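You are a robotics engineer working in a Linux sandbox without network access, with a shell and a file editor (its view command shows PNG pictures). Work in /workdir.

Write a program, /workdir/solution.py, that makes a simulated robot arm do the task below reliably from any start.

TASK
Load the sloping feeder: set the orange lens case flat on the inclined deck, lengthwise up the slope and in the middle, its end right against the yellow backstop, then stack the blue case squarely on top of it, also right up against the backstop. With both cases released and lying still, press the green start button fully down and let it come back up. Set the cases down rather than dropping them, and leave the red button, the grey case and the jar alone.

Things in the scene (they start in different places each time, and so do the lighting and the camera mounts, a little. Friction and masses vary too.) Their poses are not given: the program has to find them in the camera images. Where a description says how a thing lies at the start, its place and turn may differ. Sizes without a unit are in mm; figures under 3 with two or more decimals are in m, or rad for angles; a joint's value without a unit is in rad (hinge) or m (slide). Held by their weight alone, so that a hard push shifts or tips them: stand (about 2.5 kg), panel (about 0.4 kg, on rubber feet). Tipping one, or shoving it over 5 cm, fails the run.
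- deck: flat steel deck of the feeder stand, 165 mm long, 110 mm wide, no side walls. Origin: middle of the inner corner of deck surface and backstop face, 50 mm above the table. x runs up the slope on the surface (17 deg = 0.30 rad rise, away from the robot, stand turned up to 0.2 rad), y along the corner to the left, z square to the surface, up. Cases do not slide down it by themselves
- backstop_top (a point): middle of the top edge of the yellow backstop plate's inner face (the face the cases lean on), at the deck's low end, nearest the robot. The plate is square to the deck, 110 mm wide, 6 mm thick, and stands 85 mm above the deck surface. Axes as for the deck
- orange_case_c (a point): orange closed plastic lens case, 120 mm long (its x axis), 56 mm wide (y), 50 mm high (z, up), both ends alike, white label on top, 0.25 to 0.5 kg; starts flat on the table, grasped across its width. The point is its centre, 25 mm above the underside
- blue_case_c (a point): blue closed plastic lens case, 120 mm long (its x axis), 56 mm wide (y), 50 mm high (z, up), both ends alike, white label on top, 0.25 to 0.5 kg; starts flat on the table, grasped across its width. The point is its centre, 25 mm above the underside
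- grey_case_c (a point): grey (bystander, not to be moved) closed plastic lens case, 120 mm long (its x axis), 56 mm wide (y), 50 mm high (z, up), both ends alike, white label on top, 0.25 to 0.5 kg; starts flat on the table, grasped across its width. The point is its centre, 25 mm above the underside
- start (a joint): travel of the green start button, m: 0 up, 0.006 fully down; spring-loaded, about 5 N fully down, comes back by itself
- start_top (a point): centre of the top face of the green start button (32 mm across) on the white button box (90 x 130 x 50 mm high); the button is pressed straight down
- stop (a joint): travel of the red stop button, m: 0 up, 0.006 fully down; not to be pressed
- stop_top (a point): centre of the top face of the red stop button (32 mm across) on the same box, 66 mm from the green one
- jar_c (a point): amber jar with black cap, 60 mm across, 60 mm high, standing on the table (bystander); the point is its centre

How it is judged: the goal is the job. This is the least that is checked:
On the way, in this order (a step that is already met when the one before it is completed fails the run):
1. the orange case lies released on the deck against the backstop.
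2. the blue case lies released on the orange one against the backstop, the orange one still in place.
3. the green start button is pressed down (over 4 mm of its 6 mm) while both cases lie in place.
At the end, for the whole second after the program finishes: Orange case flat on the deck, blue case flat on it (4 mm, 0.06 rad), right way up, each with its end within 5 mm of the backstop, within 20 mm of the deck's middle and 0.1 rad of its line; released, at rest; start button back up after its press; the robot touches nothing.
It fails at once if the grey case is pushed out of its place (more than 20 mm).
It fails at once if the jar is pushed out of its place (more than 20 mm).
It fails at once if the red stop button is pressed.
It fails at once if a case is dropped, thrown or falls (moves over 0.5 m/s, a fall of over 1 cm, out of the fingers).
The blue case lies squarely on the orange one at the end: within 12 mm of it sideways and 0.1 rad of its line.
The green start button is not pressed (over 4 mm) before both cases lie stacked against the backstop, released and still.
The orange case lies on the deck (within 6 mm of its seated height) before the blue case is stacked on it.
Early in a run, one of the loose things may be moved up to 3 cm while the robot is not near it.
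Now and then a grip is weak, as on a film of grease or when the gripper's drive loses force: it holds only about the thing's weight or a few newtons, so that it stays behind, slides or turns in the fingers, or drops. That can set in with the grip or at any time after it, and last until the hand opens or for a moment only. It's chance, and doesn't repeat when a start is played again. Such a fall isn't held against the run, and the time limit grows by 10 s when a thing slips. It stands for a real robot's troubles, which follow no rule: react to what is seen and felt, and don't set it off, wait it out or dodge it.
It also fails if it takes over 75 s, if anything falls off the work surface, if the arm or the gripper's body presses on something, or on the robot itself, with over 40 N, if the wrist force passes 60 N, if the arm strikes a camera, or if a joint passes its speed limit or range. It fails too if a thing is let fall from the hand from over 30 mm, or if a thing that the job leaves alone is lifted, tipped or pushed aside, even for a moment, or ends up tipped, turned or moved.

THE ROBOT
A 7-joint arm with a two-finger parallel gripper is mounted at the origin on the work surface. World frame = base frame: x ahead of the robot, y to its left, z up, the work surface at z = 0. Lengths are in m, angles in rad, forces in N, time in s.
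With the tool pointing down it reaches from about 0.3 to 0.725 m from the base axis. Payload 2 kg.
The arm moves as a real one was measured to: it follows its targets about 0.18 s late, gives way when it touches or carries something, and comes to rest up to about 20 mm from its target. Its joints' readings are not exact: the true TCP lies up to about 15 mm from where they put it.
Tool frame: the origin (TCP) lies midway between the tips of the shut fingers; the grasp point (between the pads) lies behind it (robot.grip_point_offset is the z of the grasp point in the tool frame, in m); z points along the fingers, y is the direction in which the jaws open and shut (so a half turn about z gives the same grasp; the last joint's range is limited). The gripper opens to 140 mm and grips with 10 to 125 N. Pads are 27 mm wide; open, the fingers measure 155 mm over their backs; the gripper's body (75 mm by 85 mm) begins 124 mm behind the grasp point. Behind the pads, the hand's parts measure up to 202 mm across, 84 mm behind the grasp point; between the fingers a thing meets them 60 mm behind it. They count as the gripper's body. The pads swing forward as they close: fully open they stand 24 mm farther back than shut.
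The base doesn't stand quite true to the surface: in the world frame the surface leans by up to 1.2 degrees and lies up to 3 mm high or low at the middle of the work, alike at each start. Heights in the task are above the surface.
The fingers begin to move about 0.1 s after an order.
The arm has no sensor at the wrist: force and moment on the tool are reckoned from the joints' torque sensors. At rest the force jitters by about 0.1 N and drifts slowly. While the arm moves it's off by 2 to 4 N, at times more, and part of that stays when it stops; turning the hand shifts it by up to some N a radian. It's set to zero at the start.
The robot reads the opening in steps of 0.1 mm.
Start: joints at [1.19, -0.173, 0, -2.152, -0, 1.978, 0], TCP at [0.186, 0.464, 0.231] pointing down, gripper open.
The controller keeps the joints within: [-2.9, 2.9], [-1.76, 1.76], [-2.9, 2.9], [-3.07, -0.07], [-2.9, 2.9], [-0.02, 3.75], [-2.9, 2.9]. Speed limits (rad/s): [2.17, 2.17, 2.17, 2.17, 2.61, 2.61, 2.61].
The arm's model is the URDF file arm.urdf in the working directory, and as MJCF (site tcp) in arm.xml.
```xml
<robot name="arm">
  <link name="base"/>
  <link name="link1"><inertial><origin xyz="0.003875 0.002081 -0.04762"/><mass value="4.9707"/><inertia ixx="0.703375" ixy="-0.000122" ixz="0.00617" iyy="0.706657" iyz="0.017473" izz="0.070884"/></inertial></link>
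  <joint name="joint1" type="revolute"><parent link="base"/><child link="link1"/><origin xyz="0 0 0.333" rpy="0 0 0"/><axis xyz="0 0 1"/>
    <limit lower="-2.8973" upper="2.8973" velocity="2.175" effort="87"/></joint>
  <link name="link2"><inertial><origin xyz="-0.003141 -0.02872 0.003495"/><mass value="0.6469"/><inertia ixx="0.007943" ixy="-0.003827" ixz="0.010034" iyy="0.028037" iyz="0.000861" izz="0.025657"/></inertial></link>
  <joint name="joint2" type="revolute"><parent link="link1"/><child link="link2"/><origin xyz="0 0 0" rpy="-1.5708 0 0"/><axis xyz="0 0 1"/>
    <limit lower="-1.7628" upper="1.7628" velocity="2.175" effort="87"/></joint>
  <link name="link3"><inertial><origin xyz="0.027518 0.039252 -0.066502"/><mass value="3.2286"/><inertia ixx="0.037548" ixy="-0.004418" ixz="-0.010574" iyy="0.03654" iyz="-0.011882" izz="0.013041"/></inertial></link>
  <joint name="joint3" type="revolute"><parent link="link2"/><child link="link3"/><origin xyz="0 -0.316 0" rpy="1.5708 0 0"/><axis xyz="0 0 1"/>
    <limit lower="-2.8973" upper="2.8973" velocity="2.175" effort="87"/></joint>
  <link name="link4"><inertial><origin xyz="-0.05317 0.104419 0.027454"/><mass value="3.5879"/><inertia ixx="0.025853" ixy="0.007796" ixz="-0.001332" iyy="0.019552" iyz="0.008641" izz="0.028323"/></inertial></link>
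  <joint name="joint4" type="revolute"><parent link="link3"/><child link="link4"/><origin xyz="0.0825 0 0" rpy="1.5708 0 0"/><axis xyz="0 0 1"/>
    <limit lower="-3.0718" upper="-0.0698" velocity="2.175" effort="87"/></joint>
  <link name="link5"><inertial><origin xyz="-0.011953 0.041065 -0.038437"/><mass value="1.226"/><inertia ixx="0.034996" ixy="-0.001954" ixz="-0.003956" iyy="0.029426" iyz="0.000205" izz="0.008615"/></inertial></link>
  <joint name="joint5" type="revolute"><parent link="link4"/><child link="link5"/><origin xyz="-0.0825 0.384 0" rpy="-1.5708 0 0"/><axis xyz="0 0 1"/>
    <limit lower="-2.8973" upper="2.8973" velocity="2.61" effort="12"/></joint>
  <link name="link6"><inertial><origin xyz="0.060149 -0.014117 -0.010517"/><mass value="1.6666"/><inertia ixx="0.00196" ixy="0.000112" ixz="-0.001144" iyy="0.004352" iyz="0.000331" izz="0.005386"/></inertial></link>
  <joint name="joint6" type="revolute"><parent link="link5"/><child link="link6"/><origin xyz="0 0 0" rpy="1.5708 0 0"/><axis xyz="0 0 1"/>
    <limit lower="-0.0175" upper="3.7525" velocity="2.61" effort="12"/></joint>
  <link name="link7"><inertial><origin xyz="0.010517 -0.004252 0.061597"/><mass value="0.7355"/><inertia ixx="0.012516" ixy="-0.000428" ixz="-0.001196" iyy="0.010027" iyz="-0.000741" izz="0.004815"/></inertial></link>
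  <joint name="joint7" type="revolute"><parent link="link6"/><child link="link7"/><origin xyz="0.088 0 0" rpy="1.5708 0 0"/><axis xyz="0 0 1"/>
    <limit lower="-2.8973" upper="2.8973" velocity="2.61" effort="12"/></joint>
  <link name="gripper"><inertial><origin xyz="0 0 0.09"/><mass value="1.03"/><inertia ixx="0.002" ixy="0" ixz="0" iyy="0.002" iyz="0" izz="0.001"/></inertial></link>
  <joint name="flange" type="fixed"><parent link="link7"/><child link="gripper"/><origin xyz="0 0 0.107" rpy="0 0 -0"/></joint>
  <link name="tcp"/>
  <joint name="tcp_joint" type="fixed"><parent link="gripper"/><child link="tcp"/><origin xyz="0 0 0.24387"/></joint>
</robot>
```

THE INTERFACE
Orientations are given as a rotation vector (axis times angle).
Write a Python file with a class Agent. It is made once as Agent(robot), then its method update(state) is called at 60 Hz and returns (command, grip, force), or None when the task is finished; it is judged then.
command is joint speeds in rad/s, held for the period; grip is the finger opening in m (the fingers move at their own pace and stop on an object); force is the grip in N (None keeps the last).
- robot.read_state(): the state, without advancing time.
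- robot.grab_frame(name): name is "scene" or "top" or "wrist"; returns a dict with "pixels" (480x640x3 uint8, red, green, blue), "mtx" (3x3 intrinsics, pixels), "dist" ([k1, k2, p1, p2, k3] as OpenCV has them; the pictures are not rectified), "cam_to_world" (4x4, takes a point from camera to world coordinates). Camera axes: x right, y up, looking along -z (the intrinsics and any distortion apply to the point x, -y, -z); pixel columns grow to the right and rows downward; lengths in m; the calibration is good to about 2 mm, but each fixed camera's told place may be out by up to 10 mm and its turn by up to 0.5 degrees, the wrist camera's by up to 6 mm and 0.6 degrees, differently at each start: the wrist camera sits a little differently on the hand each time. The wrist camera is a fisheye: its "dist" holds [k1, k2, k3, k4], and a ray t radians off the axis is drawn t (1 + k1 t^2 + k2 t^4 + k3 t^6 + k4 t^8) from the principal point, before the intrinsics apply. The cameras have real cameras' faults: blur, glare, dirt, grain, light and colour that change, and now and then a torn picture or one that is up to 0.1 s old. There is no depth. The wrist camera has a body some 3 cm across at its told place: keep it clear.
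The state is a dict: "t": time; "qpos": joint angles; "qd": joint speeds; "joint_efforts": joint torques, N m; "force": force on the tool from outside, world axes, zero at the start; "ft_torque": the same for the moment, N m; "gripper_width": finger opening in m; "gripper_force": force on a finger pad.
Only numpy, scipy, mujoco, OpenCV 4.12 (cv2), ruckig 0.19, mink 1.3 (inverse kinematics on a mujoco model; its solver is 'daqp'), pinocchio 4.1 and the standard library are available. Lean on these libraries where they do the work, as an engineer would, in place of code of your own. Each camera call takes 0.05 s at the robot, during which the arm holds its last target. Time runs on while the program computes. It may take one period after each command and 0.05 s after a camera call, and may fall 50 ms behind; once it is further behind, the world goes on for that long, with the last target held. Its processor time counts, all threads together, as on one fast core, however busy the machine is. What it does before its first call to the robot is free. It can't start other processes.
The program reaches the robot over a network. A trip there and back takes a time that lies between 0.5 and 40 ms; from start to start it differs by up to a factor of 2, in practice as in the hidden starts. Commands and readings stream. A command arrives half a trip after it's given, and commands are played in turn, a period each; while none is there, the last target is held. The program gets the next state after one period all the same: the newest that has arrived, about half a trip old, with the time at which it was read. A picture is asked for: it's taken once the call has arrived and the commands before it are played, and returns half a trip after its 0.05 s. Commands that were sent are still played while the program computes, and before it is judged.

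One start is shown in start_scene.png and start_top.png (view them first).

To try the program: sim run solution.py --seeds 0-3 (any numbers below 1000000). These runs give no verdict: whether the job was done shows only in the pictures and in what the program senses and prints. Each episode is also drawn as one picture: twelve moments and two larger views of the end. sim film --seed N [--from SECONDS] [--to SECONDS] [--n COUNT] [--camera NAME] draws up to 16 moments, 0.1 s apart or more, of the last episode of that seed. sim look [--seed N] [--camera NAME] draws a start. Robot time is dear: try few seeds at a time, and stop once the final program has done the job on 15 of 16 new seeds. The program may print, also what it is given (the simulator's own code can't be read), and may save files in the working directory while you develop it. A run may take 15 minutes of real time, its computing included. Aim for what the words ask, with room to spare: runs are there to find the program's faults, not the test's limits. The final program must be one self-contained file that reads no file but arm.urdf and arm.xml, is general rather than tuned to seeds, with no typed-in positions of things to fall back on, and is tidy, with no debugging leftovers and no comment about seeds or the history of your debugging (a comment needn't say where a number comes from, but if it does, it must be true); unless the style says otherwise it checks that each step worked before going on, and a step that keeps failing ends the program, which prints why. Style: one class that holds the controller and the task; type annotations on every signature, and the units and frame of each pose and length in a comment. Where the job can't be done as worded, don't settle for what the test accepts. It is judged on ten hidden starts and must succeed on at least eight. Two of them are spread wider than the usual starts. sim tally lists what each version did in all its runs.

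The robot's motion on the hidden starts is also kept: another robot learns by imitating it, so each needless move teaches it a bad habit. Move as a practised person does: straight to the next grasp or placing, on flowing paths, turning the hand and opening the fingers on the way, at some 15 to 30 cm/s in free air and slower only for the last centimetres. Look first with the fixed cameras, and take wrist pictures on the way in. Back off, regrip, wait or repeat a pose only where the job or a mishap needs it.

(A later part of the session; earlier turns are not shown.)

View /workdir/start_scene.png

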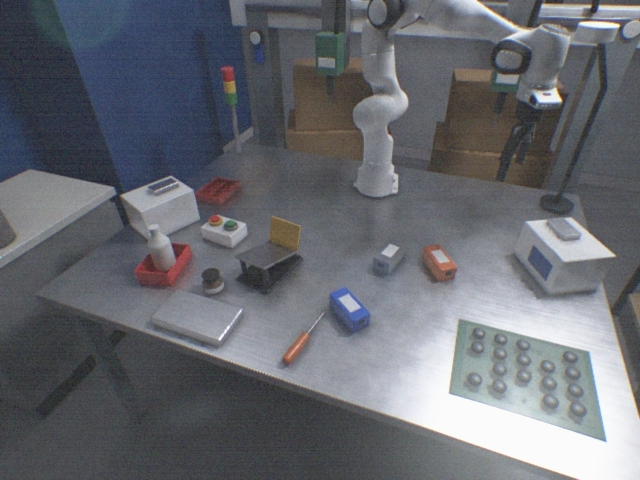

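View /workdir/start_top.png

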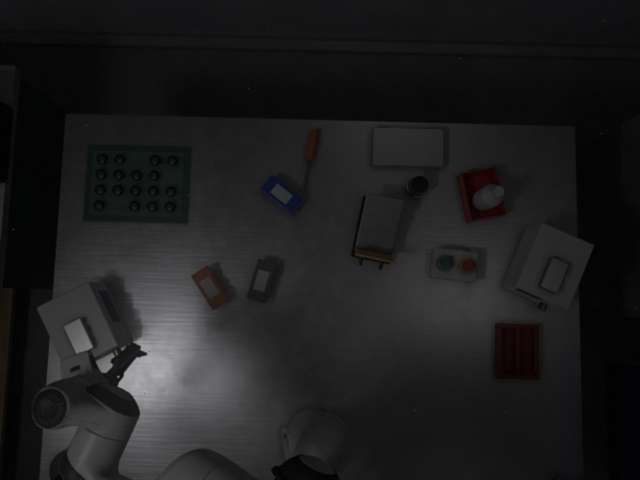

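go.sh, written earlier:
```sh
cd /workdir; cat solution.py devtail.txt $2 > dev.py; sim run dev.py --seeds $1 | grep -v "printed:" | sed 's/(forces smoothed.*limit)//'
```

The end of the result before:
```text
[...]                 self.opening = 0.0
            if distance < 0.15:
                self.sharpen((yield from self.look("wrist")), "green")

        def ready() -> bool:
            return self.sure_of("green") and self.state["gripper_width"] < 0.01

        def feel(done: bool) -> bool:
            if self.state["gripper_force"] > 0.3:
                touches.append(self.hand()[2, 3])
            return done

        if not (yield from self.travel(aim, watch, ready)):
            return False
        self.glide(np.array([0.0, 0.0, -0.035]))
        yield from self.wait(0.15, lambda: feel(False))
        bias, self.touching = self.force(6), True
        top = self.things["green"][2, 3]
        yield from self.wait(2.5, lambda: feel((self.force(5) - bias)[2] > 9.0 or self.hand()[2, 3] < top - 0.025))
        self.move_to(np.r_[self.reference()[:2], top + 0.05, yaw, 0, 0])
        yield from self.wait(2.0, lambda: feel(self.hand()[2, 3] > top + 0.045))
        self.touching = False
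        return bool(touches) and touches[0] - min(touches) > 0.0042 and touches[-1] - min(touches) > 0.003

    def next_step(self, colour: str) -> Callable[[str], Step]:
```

```bash
cd /workdir && bash go.sh 30-37
```

```text
seed 30: ran (19.87 s, 0.5 s of it while the program computed)
  peaks : {'wrist_N': 12.38, 'joint_speed': 0.44}
    6.3-7.4 feel_down [] (True, array([ 0.0022,  0.0001,  0.0004,  0.0003, -0.0196, -0.0073]), array([0.002, 0.   ]))
    7.5-7.6 inspect ['orange'] [ 0.0605  0.0005  0.0262 -0.0035  0.      0.    ]
    13.0-14.1 feel_down [] (True, array([ 0.0003, -0.0014,  0.002 , -0.0004, -0.0135, -0.0066]), array([0., 0.]))
    14.2-14.3 inspect ['blue'] [ 0.0596 -0.0007  0.0756 -0.0102  0.      0.    ]
    14.3-18.3 press [] True
    /workdir/data/r_1799225627.705.pkl
seed 31: ran (22.72 s, 0.5 s of it while the program computed)
  peaks : {'wrist_N': 12.63, 'joint_speed': 0.66}
    3.8-4.1 place ['orange'] False
    4.1-4.4 feel_down [] (np.False_, array([ 0.0024,  0.0104,  0.022 ,  0.0031, -0.0011,  0.0059]), array([0.028, 0.   ]))
    4.4-4.9 find_again ['orange'] (array([0.671, 0.204, 0.032]), array([-0.,  0.,  1.]))
    4.1-4.9 set_down [] None
    9.2-10.3 feel_down [] (True, array([ 0.0009, -0.0012,  0.0013,  0.0026, -0.0188, -0.0047]), array([0., 0.]))
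    10.4-10.5 inspect ['orange'] [ 0.0608 -0.001   0.025  -0.0033  0.      0.    ]
    15.7-16.8 feel_down [] (True, array([ 0.0005, -0.0004, -0.0002,  0.0029, -0.0123, -0.0033]), array([0.001, 0.   ]))
    17.0-17.1 inspect ['blue'] [ 0.06   -0.0011  0.0755 -0.0059  0.      0.    ]
    17.1-21.2 press [] True
    /workdir/data/r_1799225655.669.pkl
seed 32: ran (21.15 s, 0.34 s of it while the program computed)
  peaks : {'wrist_N': 13.74, 'joint_speed': 0.66}
    7.4-8.4 feel_down [] (True, array([ 0.0013,  0.0008,  0.0017,  0.0008, -0.0145,  0.0011]), array([0.006, 0.   ]))
    8.5-8.6 inspect ['orange'] [ 0.0609  0.0009  0.0263 -0.0002  0.      0.    ]
    13.7-14.8 feel_down [] (True, array([-0.0009,  0.0012,  0.0012,  0.0024, -0.0129,  0.0014]), array([0.002, 0.   ]))
    14.9-15.0 inspect ['blue'] [ 0.059   0.0024  0.0762 -0.0027  0.     -0.    ]
    15.0-19.6 press [] True
    /workdir/data/r_1799225639.545.pkl
seed 33: ran (20.07 s, 0.43 s of it while the program computed)
  peaks : {'wrist_N': 12.07, 'joint_speed': 0.41}
    6.5-7.5 feel_down [] (True, array([ 0.001 , -0.0007,  0.0011,  0.0038, -0.0185, -0.0022]), array([0., 0.]))
    7.7-7.8 inspect ['orange'] [ 0.0609 -0.0004  0.0251  0.0016  0.     -0.    ]
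    13.2-14.3 feel_down [] (True, array([ 0.0006, -0.0004,  0.0003, -0.0025, -0.0162, -0.0035]), array([0.001, 0.   ]))
    14.4-14.5 inspect ['blue'] [ 0.0599 -0.0008  0.0752 -0.0031  0.     -0.    ]
    14.5-18.5 press [] True
    /workdir/data/r_1799225630.389.pkl
seed 34: ran (20.99 s, 0.44 s of it while the program computed)
  peaks : {'wrist_N': 14.33, 'joint_speed': 0.75}
    6.5-7.6 feel_down [] (True, array([ 0.0012, -0.0017,  0.0023, -0.0022, -0.0188, -0.0054]), array([0.001, 0.   ]))
    7.7-7.8 inspect ['orange'] [ 0.0612 -0.0014  0.0245 -0.0121  0.      0.    ]
    14.0-15.1 feel_down [] (True, array([ 0.0008, -0.0011, -0.0013,  0.0028, -0.0101, -0.004 ]), array([0.002, 0.   ]))
    15.2-15.3 inspect ['blue'] [ 0.0604 -0.0022  0.076   0.0069  0.     -0.    ]
    15.3-19.4 press [] True
    /workdir/data/r_1799225711.540.pkl
seed 35: ran (20.89 s, 0.49 s of it while the program computed)
  peaks : {'wrist_N': 12.81, 'joint_speed': 0.74}
    6.8-7.7 feel_down [] (True, array([ 0.002 ,  0.0003,  0.0034,  0.0019, -0.0105, -0.005 ]), array([0.003, 0.   ]))
    7.9-7.9 inspect ['orange'] [ 0.0605  0.0001  0.0254  0.0023  0.     -0.    ]
    14.1-15.2 feel_down [] (True, array([ 0.0017, -0.0008, -0.0006,  0.001 , -0.0104, -0.0058]), array([0.001, 0.   ]))
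    15.3-15.4 inspect ['blue'] [ 0.0592 -0.0009  0.0762 -0.0016  0.     -0.    ]
    15.4-19.3 press [] True
    /workdir/data/r_1799225715.016.pkl
seed 36: ran (19.68 s, 0.49 s of it while the program computed)
  peaks : {'wrist_N': 12.71, 'joint_speed': 0.47}
    6.3-7.5 feel_down [] (True, array([ 0.0016, -0.0014,  0.001 , -0.003 , -0.0173, -0.0036]), array([0., 0.]))
    7.6-7.7 inspect ['orange'] [ 0.0609 -0.0011  0.0249  0.0037  0.     -0.    ]
    12.9-13.9 feel_down [] (True, array([ 0.0005, -0.0022,  0.0014, -0.0012, -0.0201, -0.004 ]), array([0.001, 0.   ]))
    14.1-14.2 inspect ['blue'] [ 0.06   -0.0029  0.0745  0.0046  0.      0.    ]
    14.2-18.2 press [] True
    /workdir/data/r_1799225719.964.pkl
seed 37: ran (20.21 s, 0.4 s of it while the program computed)
  peaks : {'wrist_N': 12.58, 'joint_speed': 0.38}
    6.7-7.9 feel_down [] (True, array([ 0.002 , -0.0002, -0.0013,  0.0007, -0.016 , -0.0061]), array([0., 0.]))
    8.1-8.1 inspect ['orange'] [ 0.0607  0.0003  0.0253 -0.0026  0.      0.    ]
    13.4-14.4 feel_down [] (True, array([ 0.0009, -0.0007,  0.0013,  0.0031, -0.0165, -0.007 ]), array([0.001, 0.   ]))
    14.6-14.7 inspect ['blue'] [ 0.0597 -0.0003  0.0745  0.0032  0.     -0.    ]
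    14.7-18.7 press [] True
    /workdir/data/r_1799225732.671.pkl
seed 30 drawn, picture: /workdir/pics/film_63_30.png
seed 31 drawn, picture: /workdir/pics/film_63_31.png
seed 32 drawn, picture: /workdir/pics/film_63_32.png
seed 33 drawn, picture: /workdir/pics/film_63_33.png
seed 34 drawn, picture: /workdir/pics/film_63_34.png
seed 35 drawn, picture: /workdir/pics/film_63_35.png
seed 36 drawn, picture: /workdir/pics/film_63_36.png
seed 37 drawn, picture: /workdir/pics/film_63_37.png
8 run
```

View /workdir/pics/film_63_31.png

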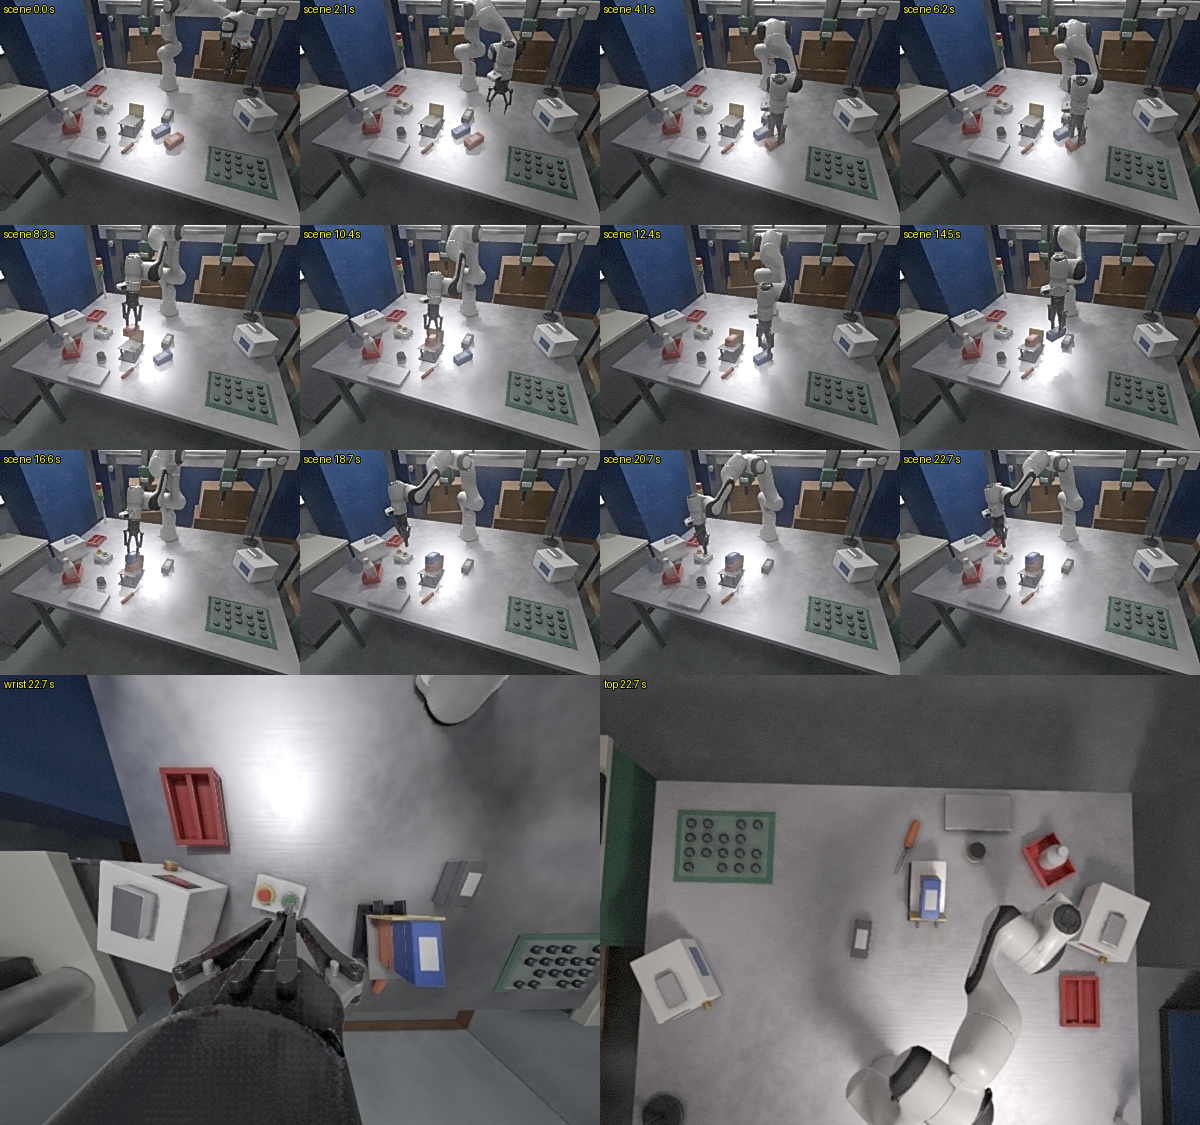

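```bash
cd /workdir && sim run solution.py --seeds 38-45
```

```text
seed 38: ran (23.03 s, 0.26 s of it while the program computed)
  peaks (forces smoothed over 0.04 s; joint_speed as a share of its limit): {'wrist_N': 14.83, 'joint_speed': 0.5}
seed 39: ran (20.95 s, 0.28 s of it while the program computed)
  peaks (forces smoothed over 0.04 s; joint_speed as a share of its limit): {'wrist_N': 12.4, 'joint_speed': 0.41}
seed 40: ran (21.92 s, 0.22 s of it while the program computed)
  peaks (forces smoothed over 0.04 s; joint_speed as a share of its limit): {'wrist_N': 14.9, 'joint_speed': 0.54}
seed 41: ran (19.84 s, 0.25 s of it while the program computed)
  peaks (forces smoothed over 0.04 s; joint_speed as a share of its limit): {'wrist_N': 14.04, 'joint_speed': 0.74}
seed 42: ran (20.82 s, 0.32 s of it while the program computed)
  peaks (forces smoothed over 0.04 s; joint_speed as a share of its limit): {'wrist_N': 11.82, 'joint_speed': 0.5}
seed 43: ran (20.17 s, 0.27 s of it while the program computed)
  peaks (forces smoothed over 0.04 s; joint_speed as a share of its limit): {'wrist_N': 12.55, 'joint_speed': 0.46}
seed 44: ran (21.52 s, 0.29 s of it while the program computed)
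  peaks (forces smoothed over 0.04 s; joint_speed as a share of its limit): {'wrist_N': 14.19, 'joint_speed': 0.74}
seed 45: ran (18.85 s, 0.38 s of it while the program computed)
  peaks (forces smoothed over 0.04 s; joint_speed as a share of its limit): {'wrist_N': 13.51, 'joint_speed': 0.54}
seed 38 drawn, picture: /workdir/pics/film_71_38.png
seed 39 drawn, picture: /workdir/pics/film_71_39.png
seed 40 drawn, picture: /workdir/pics/film_71_40.png
seed 41 drawn, picture: /workdir/pics/film_71_41.png
seed 42 drawn, picture: /workdir/pics/film_71_42.png
seed 43 drawn, picture: /workdir/pics/film_71_43.png
seed 44 drawn, picture: /workdir/pics/film_71_44.png
seed 45 drawn, picture: /workdir/pics/film_71_45.png
8 run
```

```bash
cd /workdir && python - <<'E'
import cv2,numpy as np
for n,(k,ss) in enumerate([(63,range(30,38)),(71,range(38,46))]):
    t=[]
    for s in ss:
        im=cv2.imread(f'pics/film_{k}_{s}.png')[675:]
        a=im[120:400,100:560]; b=cv2.resize(im[90:330,750:1100],(408,280))
        x=np.hstack([a,b]); cv2.putText(x,str(s),(5,25),0,.9,(0,255,255),2); t.append(x)
    cv2.imwrite(f'pics/ends{n}.png',np.vstack([np.hstack(t[i:i+2]) for i in range(0,8,2)]))
E
```

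View /workdir/pics/ends0.png

View /workdir/pics/ends1.png

View /workdir/pics/film_71_38.png

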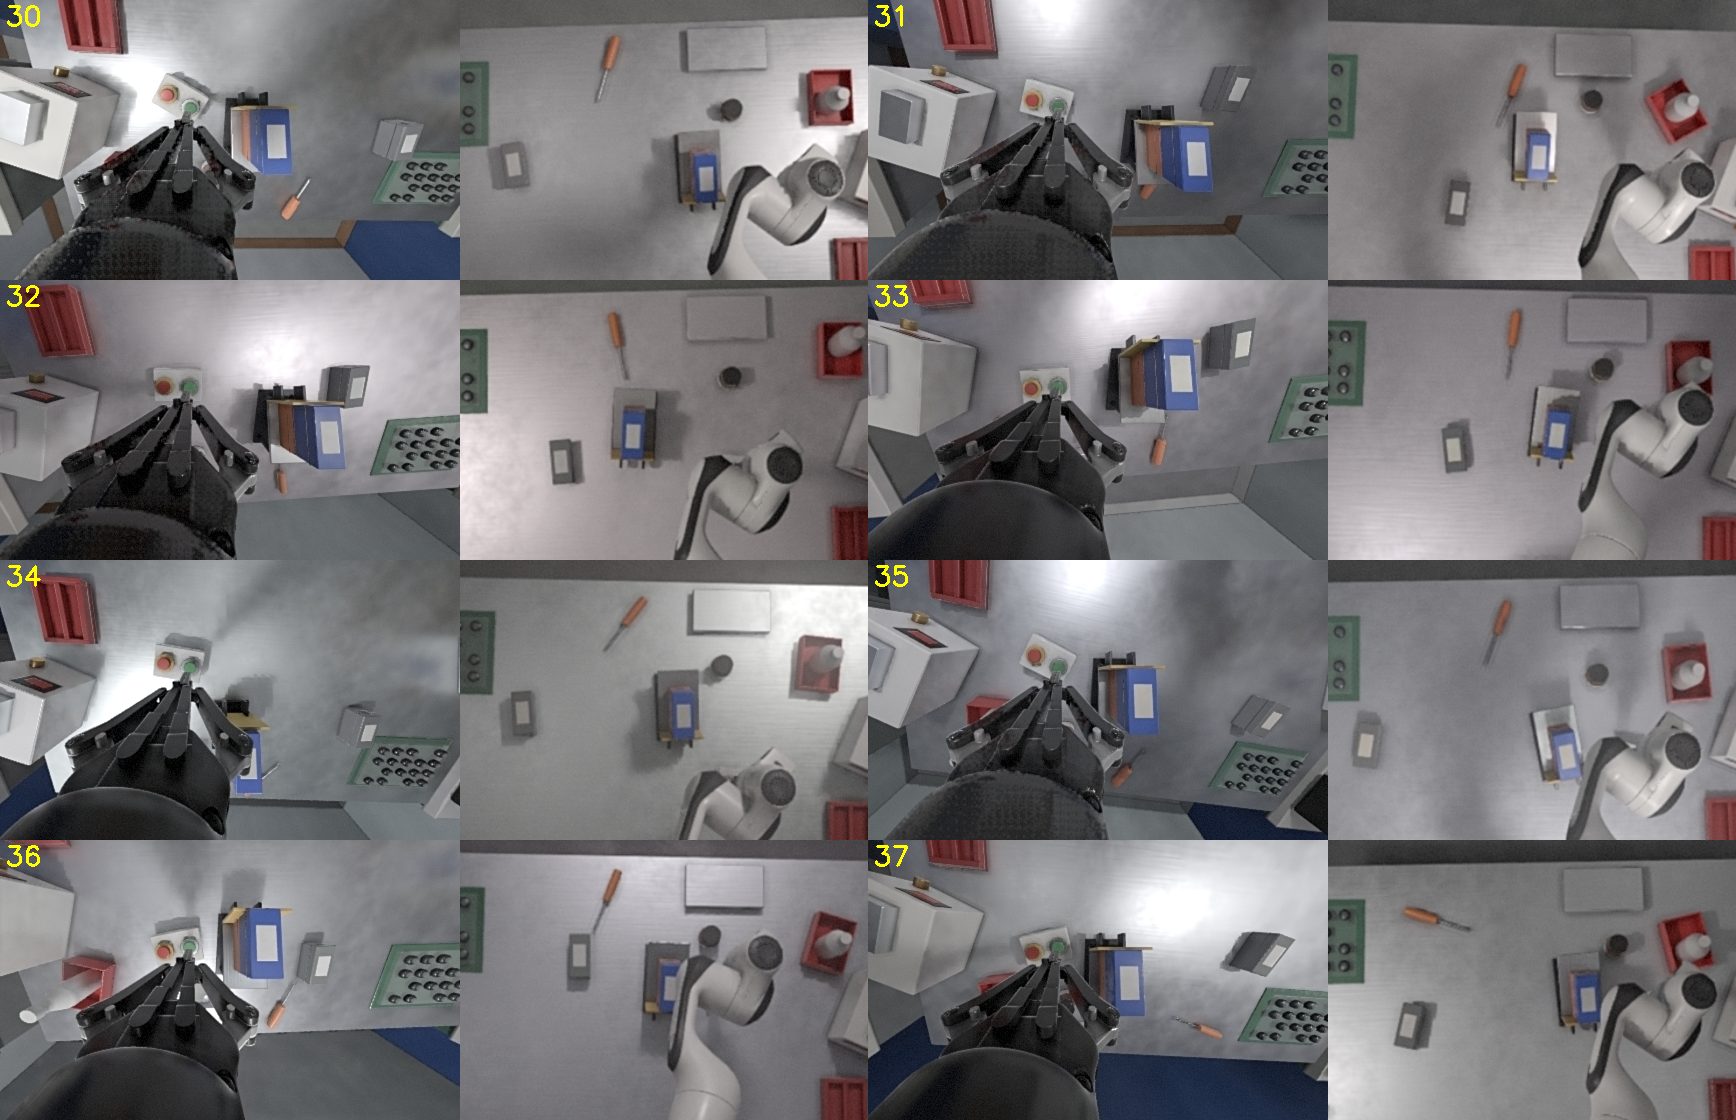

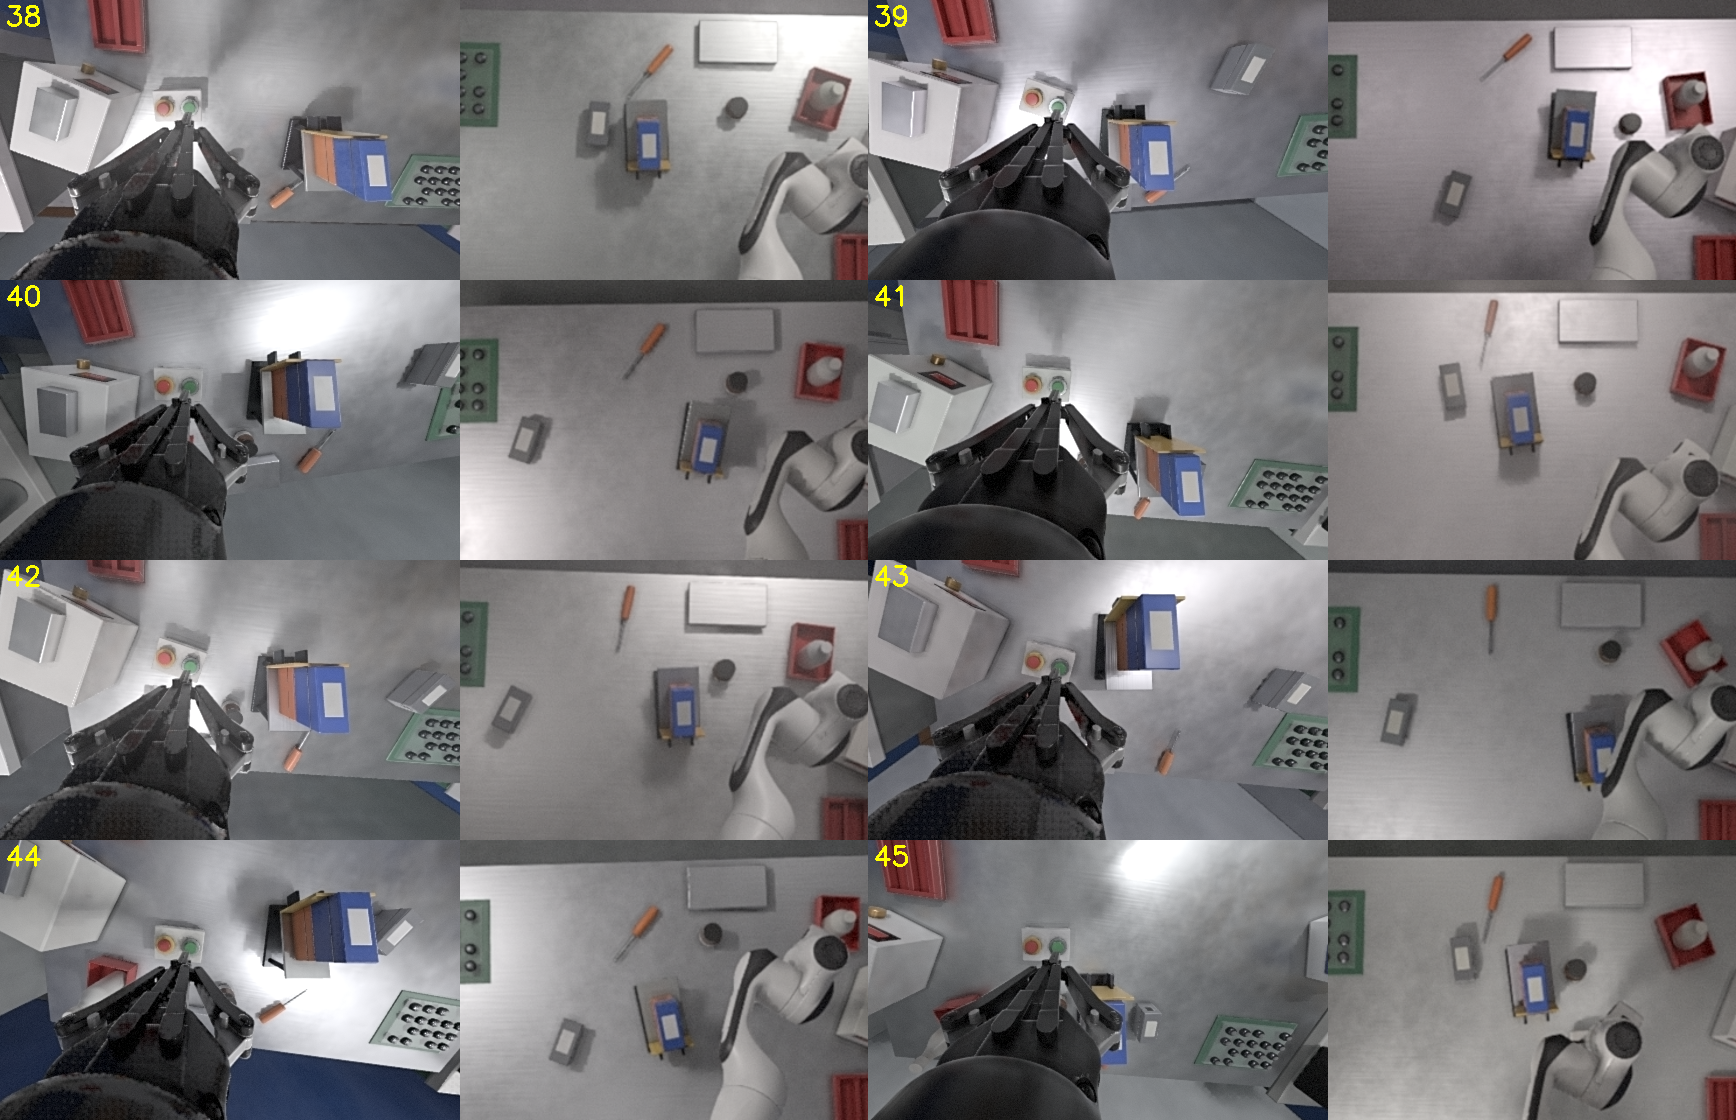

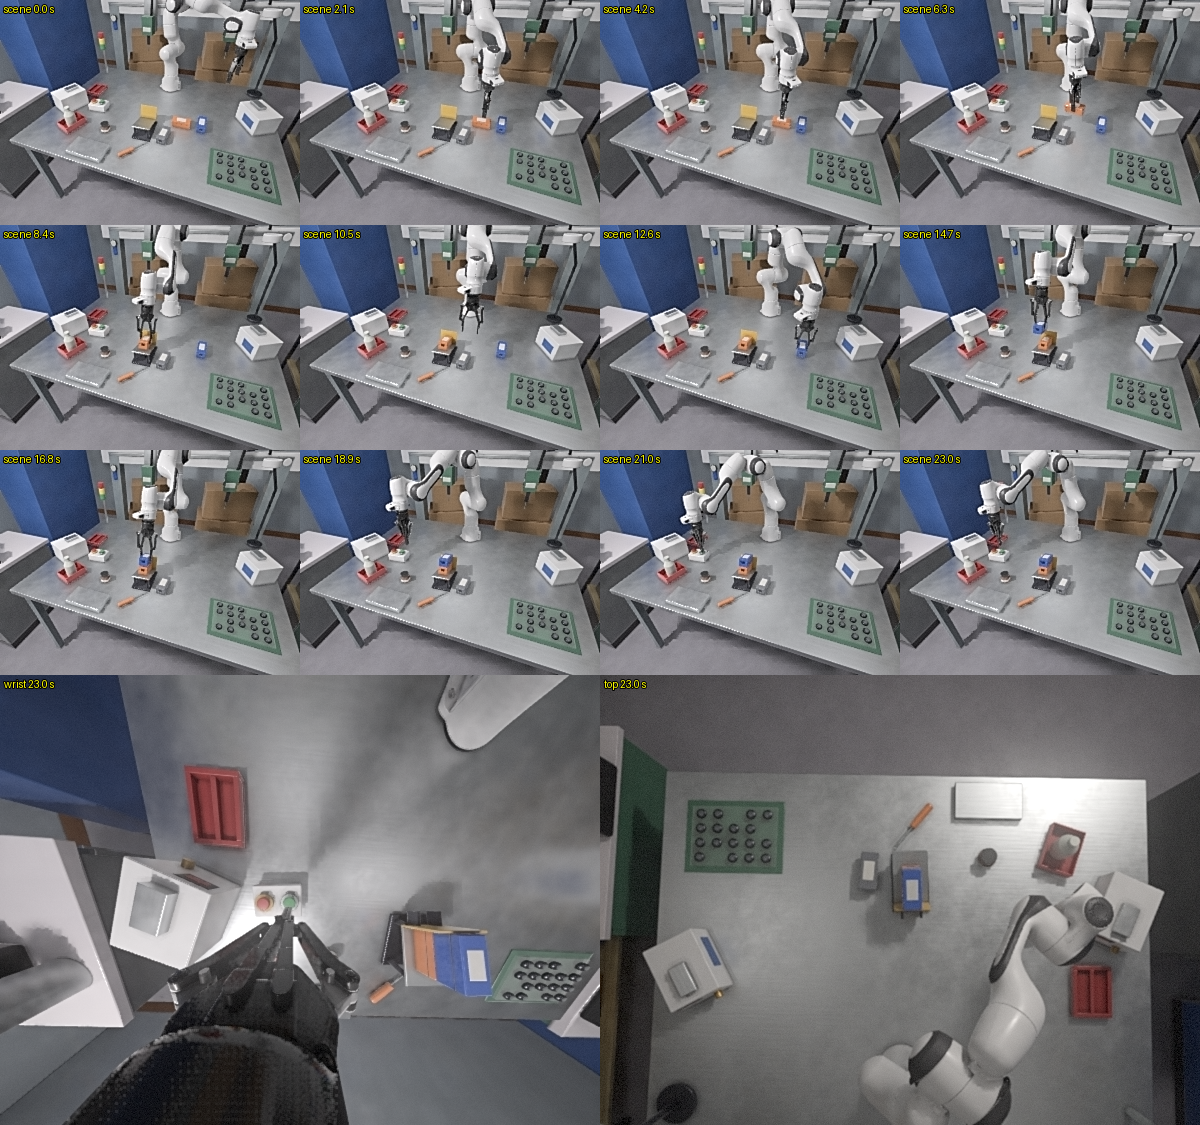

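```bash
cd /workdir && sim film --seed 38 --from 2.2 --to 6.0 --n 16 --camera wrist; sim tally | tail -15; python - <<'E'
import cv2,numpy as np
t=[]
for k,ss in [(63,range(30,38)),(71,range(38,46))]:
    for s in ss:
        im=cv2.imread(f'pics/film_{k}_{s}.png')
        a=im[85:165,75:225]; b=im[450+85:450+165,975:1125]
        x=cv2.resize(np.vstack([a,b]),None,fx=2.6,fy=2.0,interpolation=cv2.INTER_CUBIC); cv2.putText(x,str(s),(5,25),0,.9,(0,255,255),2); t.append(x)
cv2.imwrite('pics/by.png',np.vstack([np.hstack(t[i:i+4]) for i in range(0,16,4)]))
E
```

View /workdir/pics/by.png

```text
picture: /workdir/pics/part_0_38.png
versions 1-2: 14 runs
version 3, probe1.py: 2 runs, on seeds 0-1; peak wrist force 1 N, highest fall 0 mm, largest shift of a thing to be left alone 0 mm
version 4, dev.py: 2 runs, on seeds 0-1; peak wrist force 20 N, highest fall 0 mm, largest shift of a thing to be left alone 0 mm
version 5, dev.py: 3 runs, on seeds 0-2; peak wrist force 15 N, highest fall 0 mm, largest shift of a thing to be left alone 0 mm
version 6, dev.py: 4 runs, on seeds 3-6; peak wrist force 22 N, highest fall 122 mm, largest shift of a thing to be left alone 10 mm
version 7, dev.py: 4 runs, on seeds 4-7; peak wrist force 34 N, highest fall 134 mm, largest shift of a thing to be left alone 33 mm
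version 8, dev.py: 4 runs, on seeds 4-7; peak wrist force 16 N, highest fall 132 mm, largest shift of a thing to be left alone 14 mm
version 9, dev.py: 8 runs, on seeds 10-17; peak wrist force 39 N, highest fall 1 mm, largest shift of a thing to be left alone 0 mm
version 10, dev.py: 8 runs, on seeds 11,15,18-23; peak wrist force 23 N, highest fall 1 mm, largest shift of a thing to be left alone 0 mm
version 11, dev.py: 2 runs, on seeds 11,21; peak wrist force 15 N, highest fall 0 mm, largest shift of a thing to be left alone 0 mm
version 12, dev.py: 4 runs, on seeds 4-5,24-25; peak wrist force 20 N, highest fall 113 mm, largest shift of a thing to be left alone 13 mm
version 13, dev.py: 8 runs, on seeds 30-37; peak wrist force 14 N, highest fall 0 mm, largest shift of a thing to be left alone 0 mm
version 14, solution.py as it stands: 8 runs, on seeds 38-45; peak wrist force 15 N, highest fall 0 mm, largest shift of a thing to be left alone 0 mm
```

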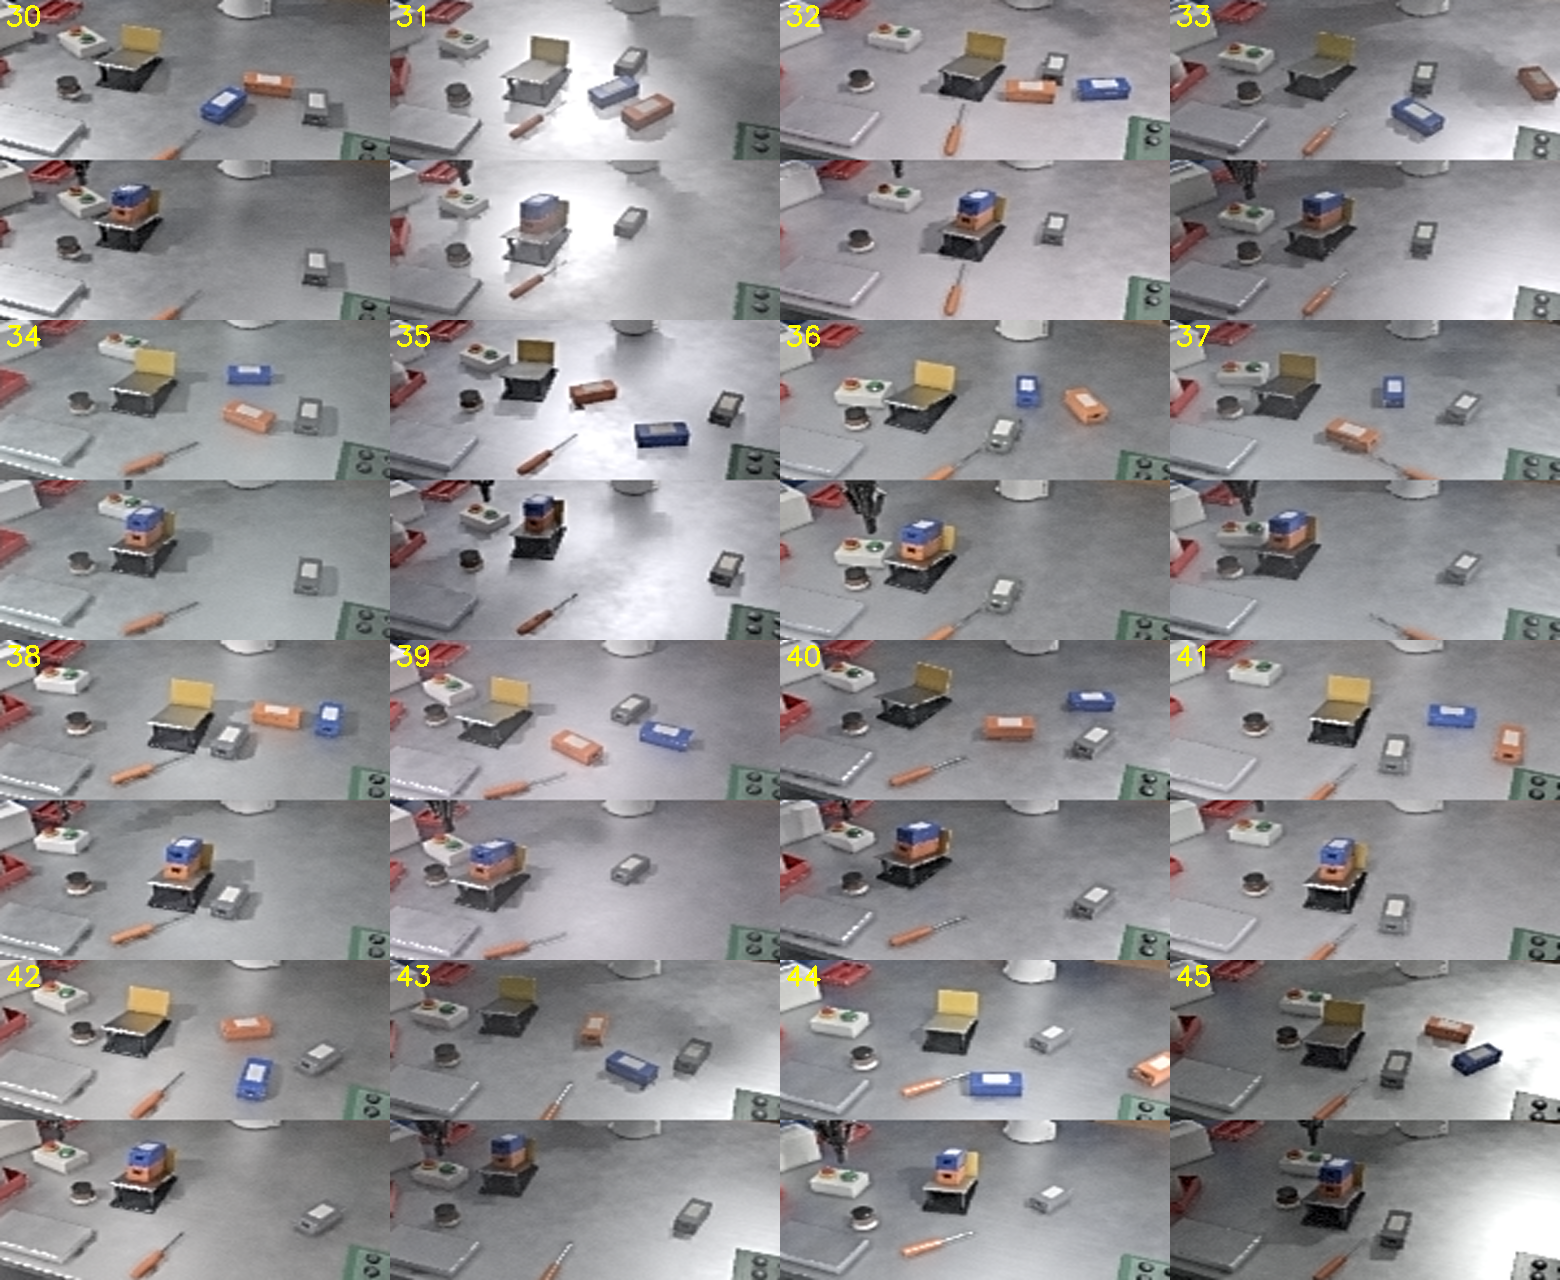

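View /workdir/pics/part_0_38.png

```bash
cd /workdir && sim tally | head -8; head -c $(stat -c %s solution.py) dev.py | cmp - solution.py && echo same; grep -n -i "print\|seed\|debug\|open(" solution.py; wc -l solution.py
```

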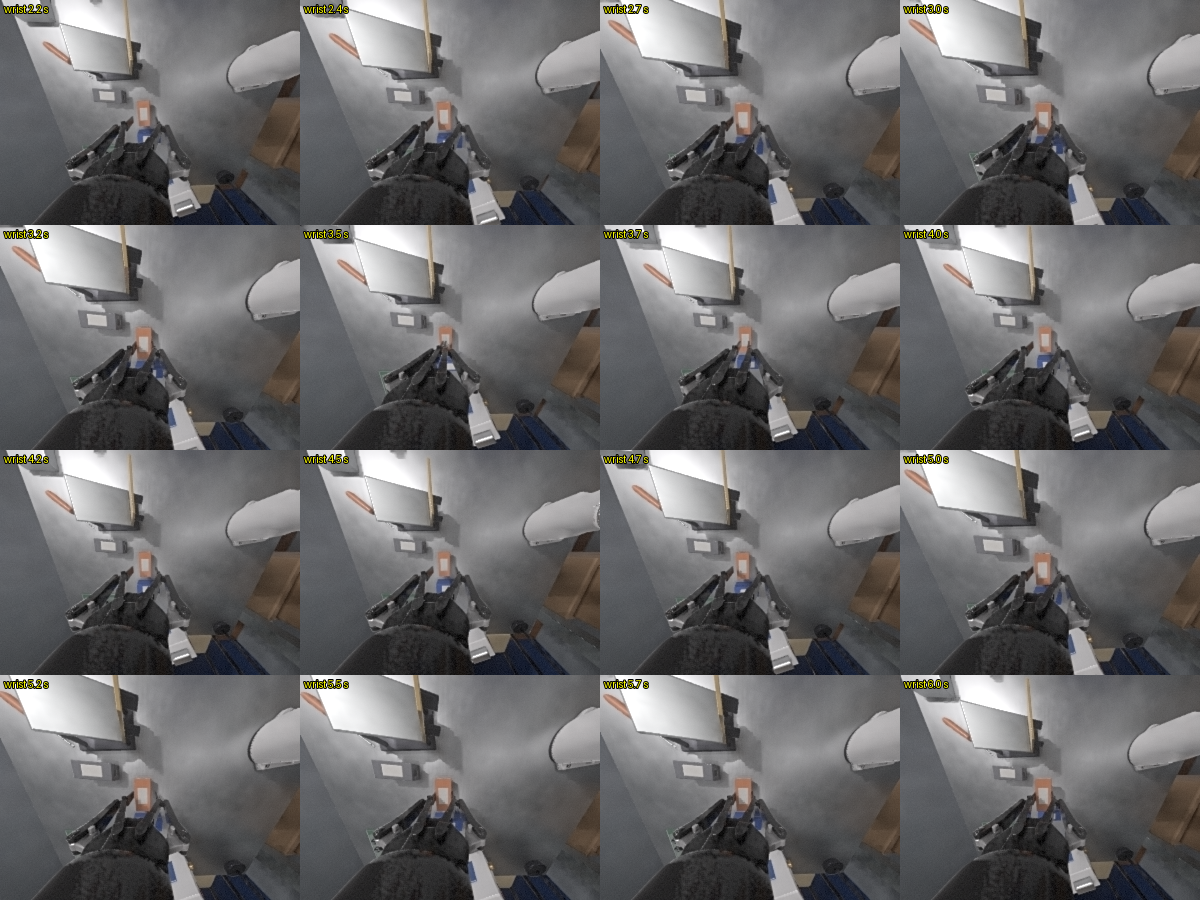

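```text
versions 1-2: 14 runs
version 3, probe1.py: 2 runs, on seeds 0-1; peak wrist force 1 N, highest fall 0 mm, largest shift of a thing to be left alone 0 mm
version 4, dev.py: 2 runs, on seeds 0-1; peak wrist force 20 N, highest fall 0 mm, largest shift of a thing to be left alone 0 mm
version 5, dev.py: 3 runs, on seeds 0-2; peak wrist force 15 N, highest fall 0 mm, largest shift of a thing to be left alone 0 mm
version 6, dev.py: 4 runs, on seeds 3-6; peak wrist force 22 N, highest fall 122 mm, largest shift of a thing to be left alone 10 mm
version 7, dev.py: 4 runs, on seeds 4-7; peak wrist force 34 N, highest fall 134 mm, largest shift of a thing to be left alone 33 mm
version 8, dev.py: 4 runs, on seeds 4-7; peak wrist force 16 N, highest fall 132 mm, largest shift of a thing to be left alone 14 mm
version 9, dev.py: 8 runs, on seeds 10-17; peak wrist force 39 N, highest fall 1 mm, largest shift of a thing to be left alone 0 mm
same
413:            print(f"Stopped: {reason}")
1054 solution.py
```

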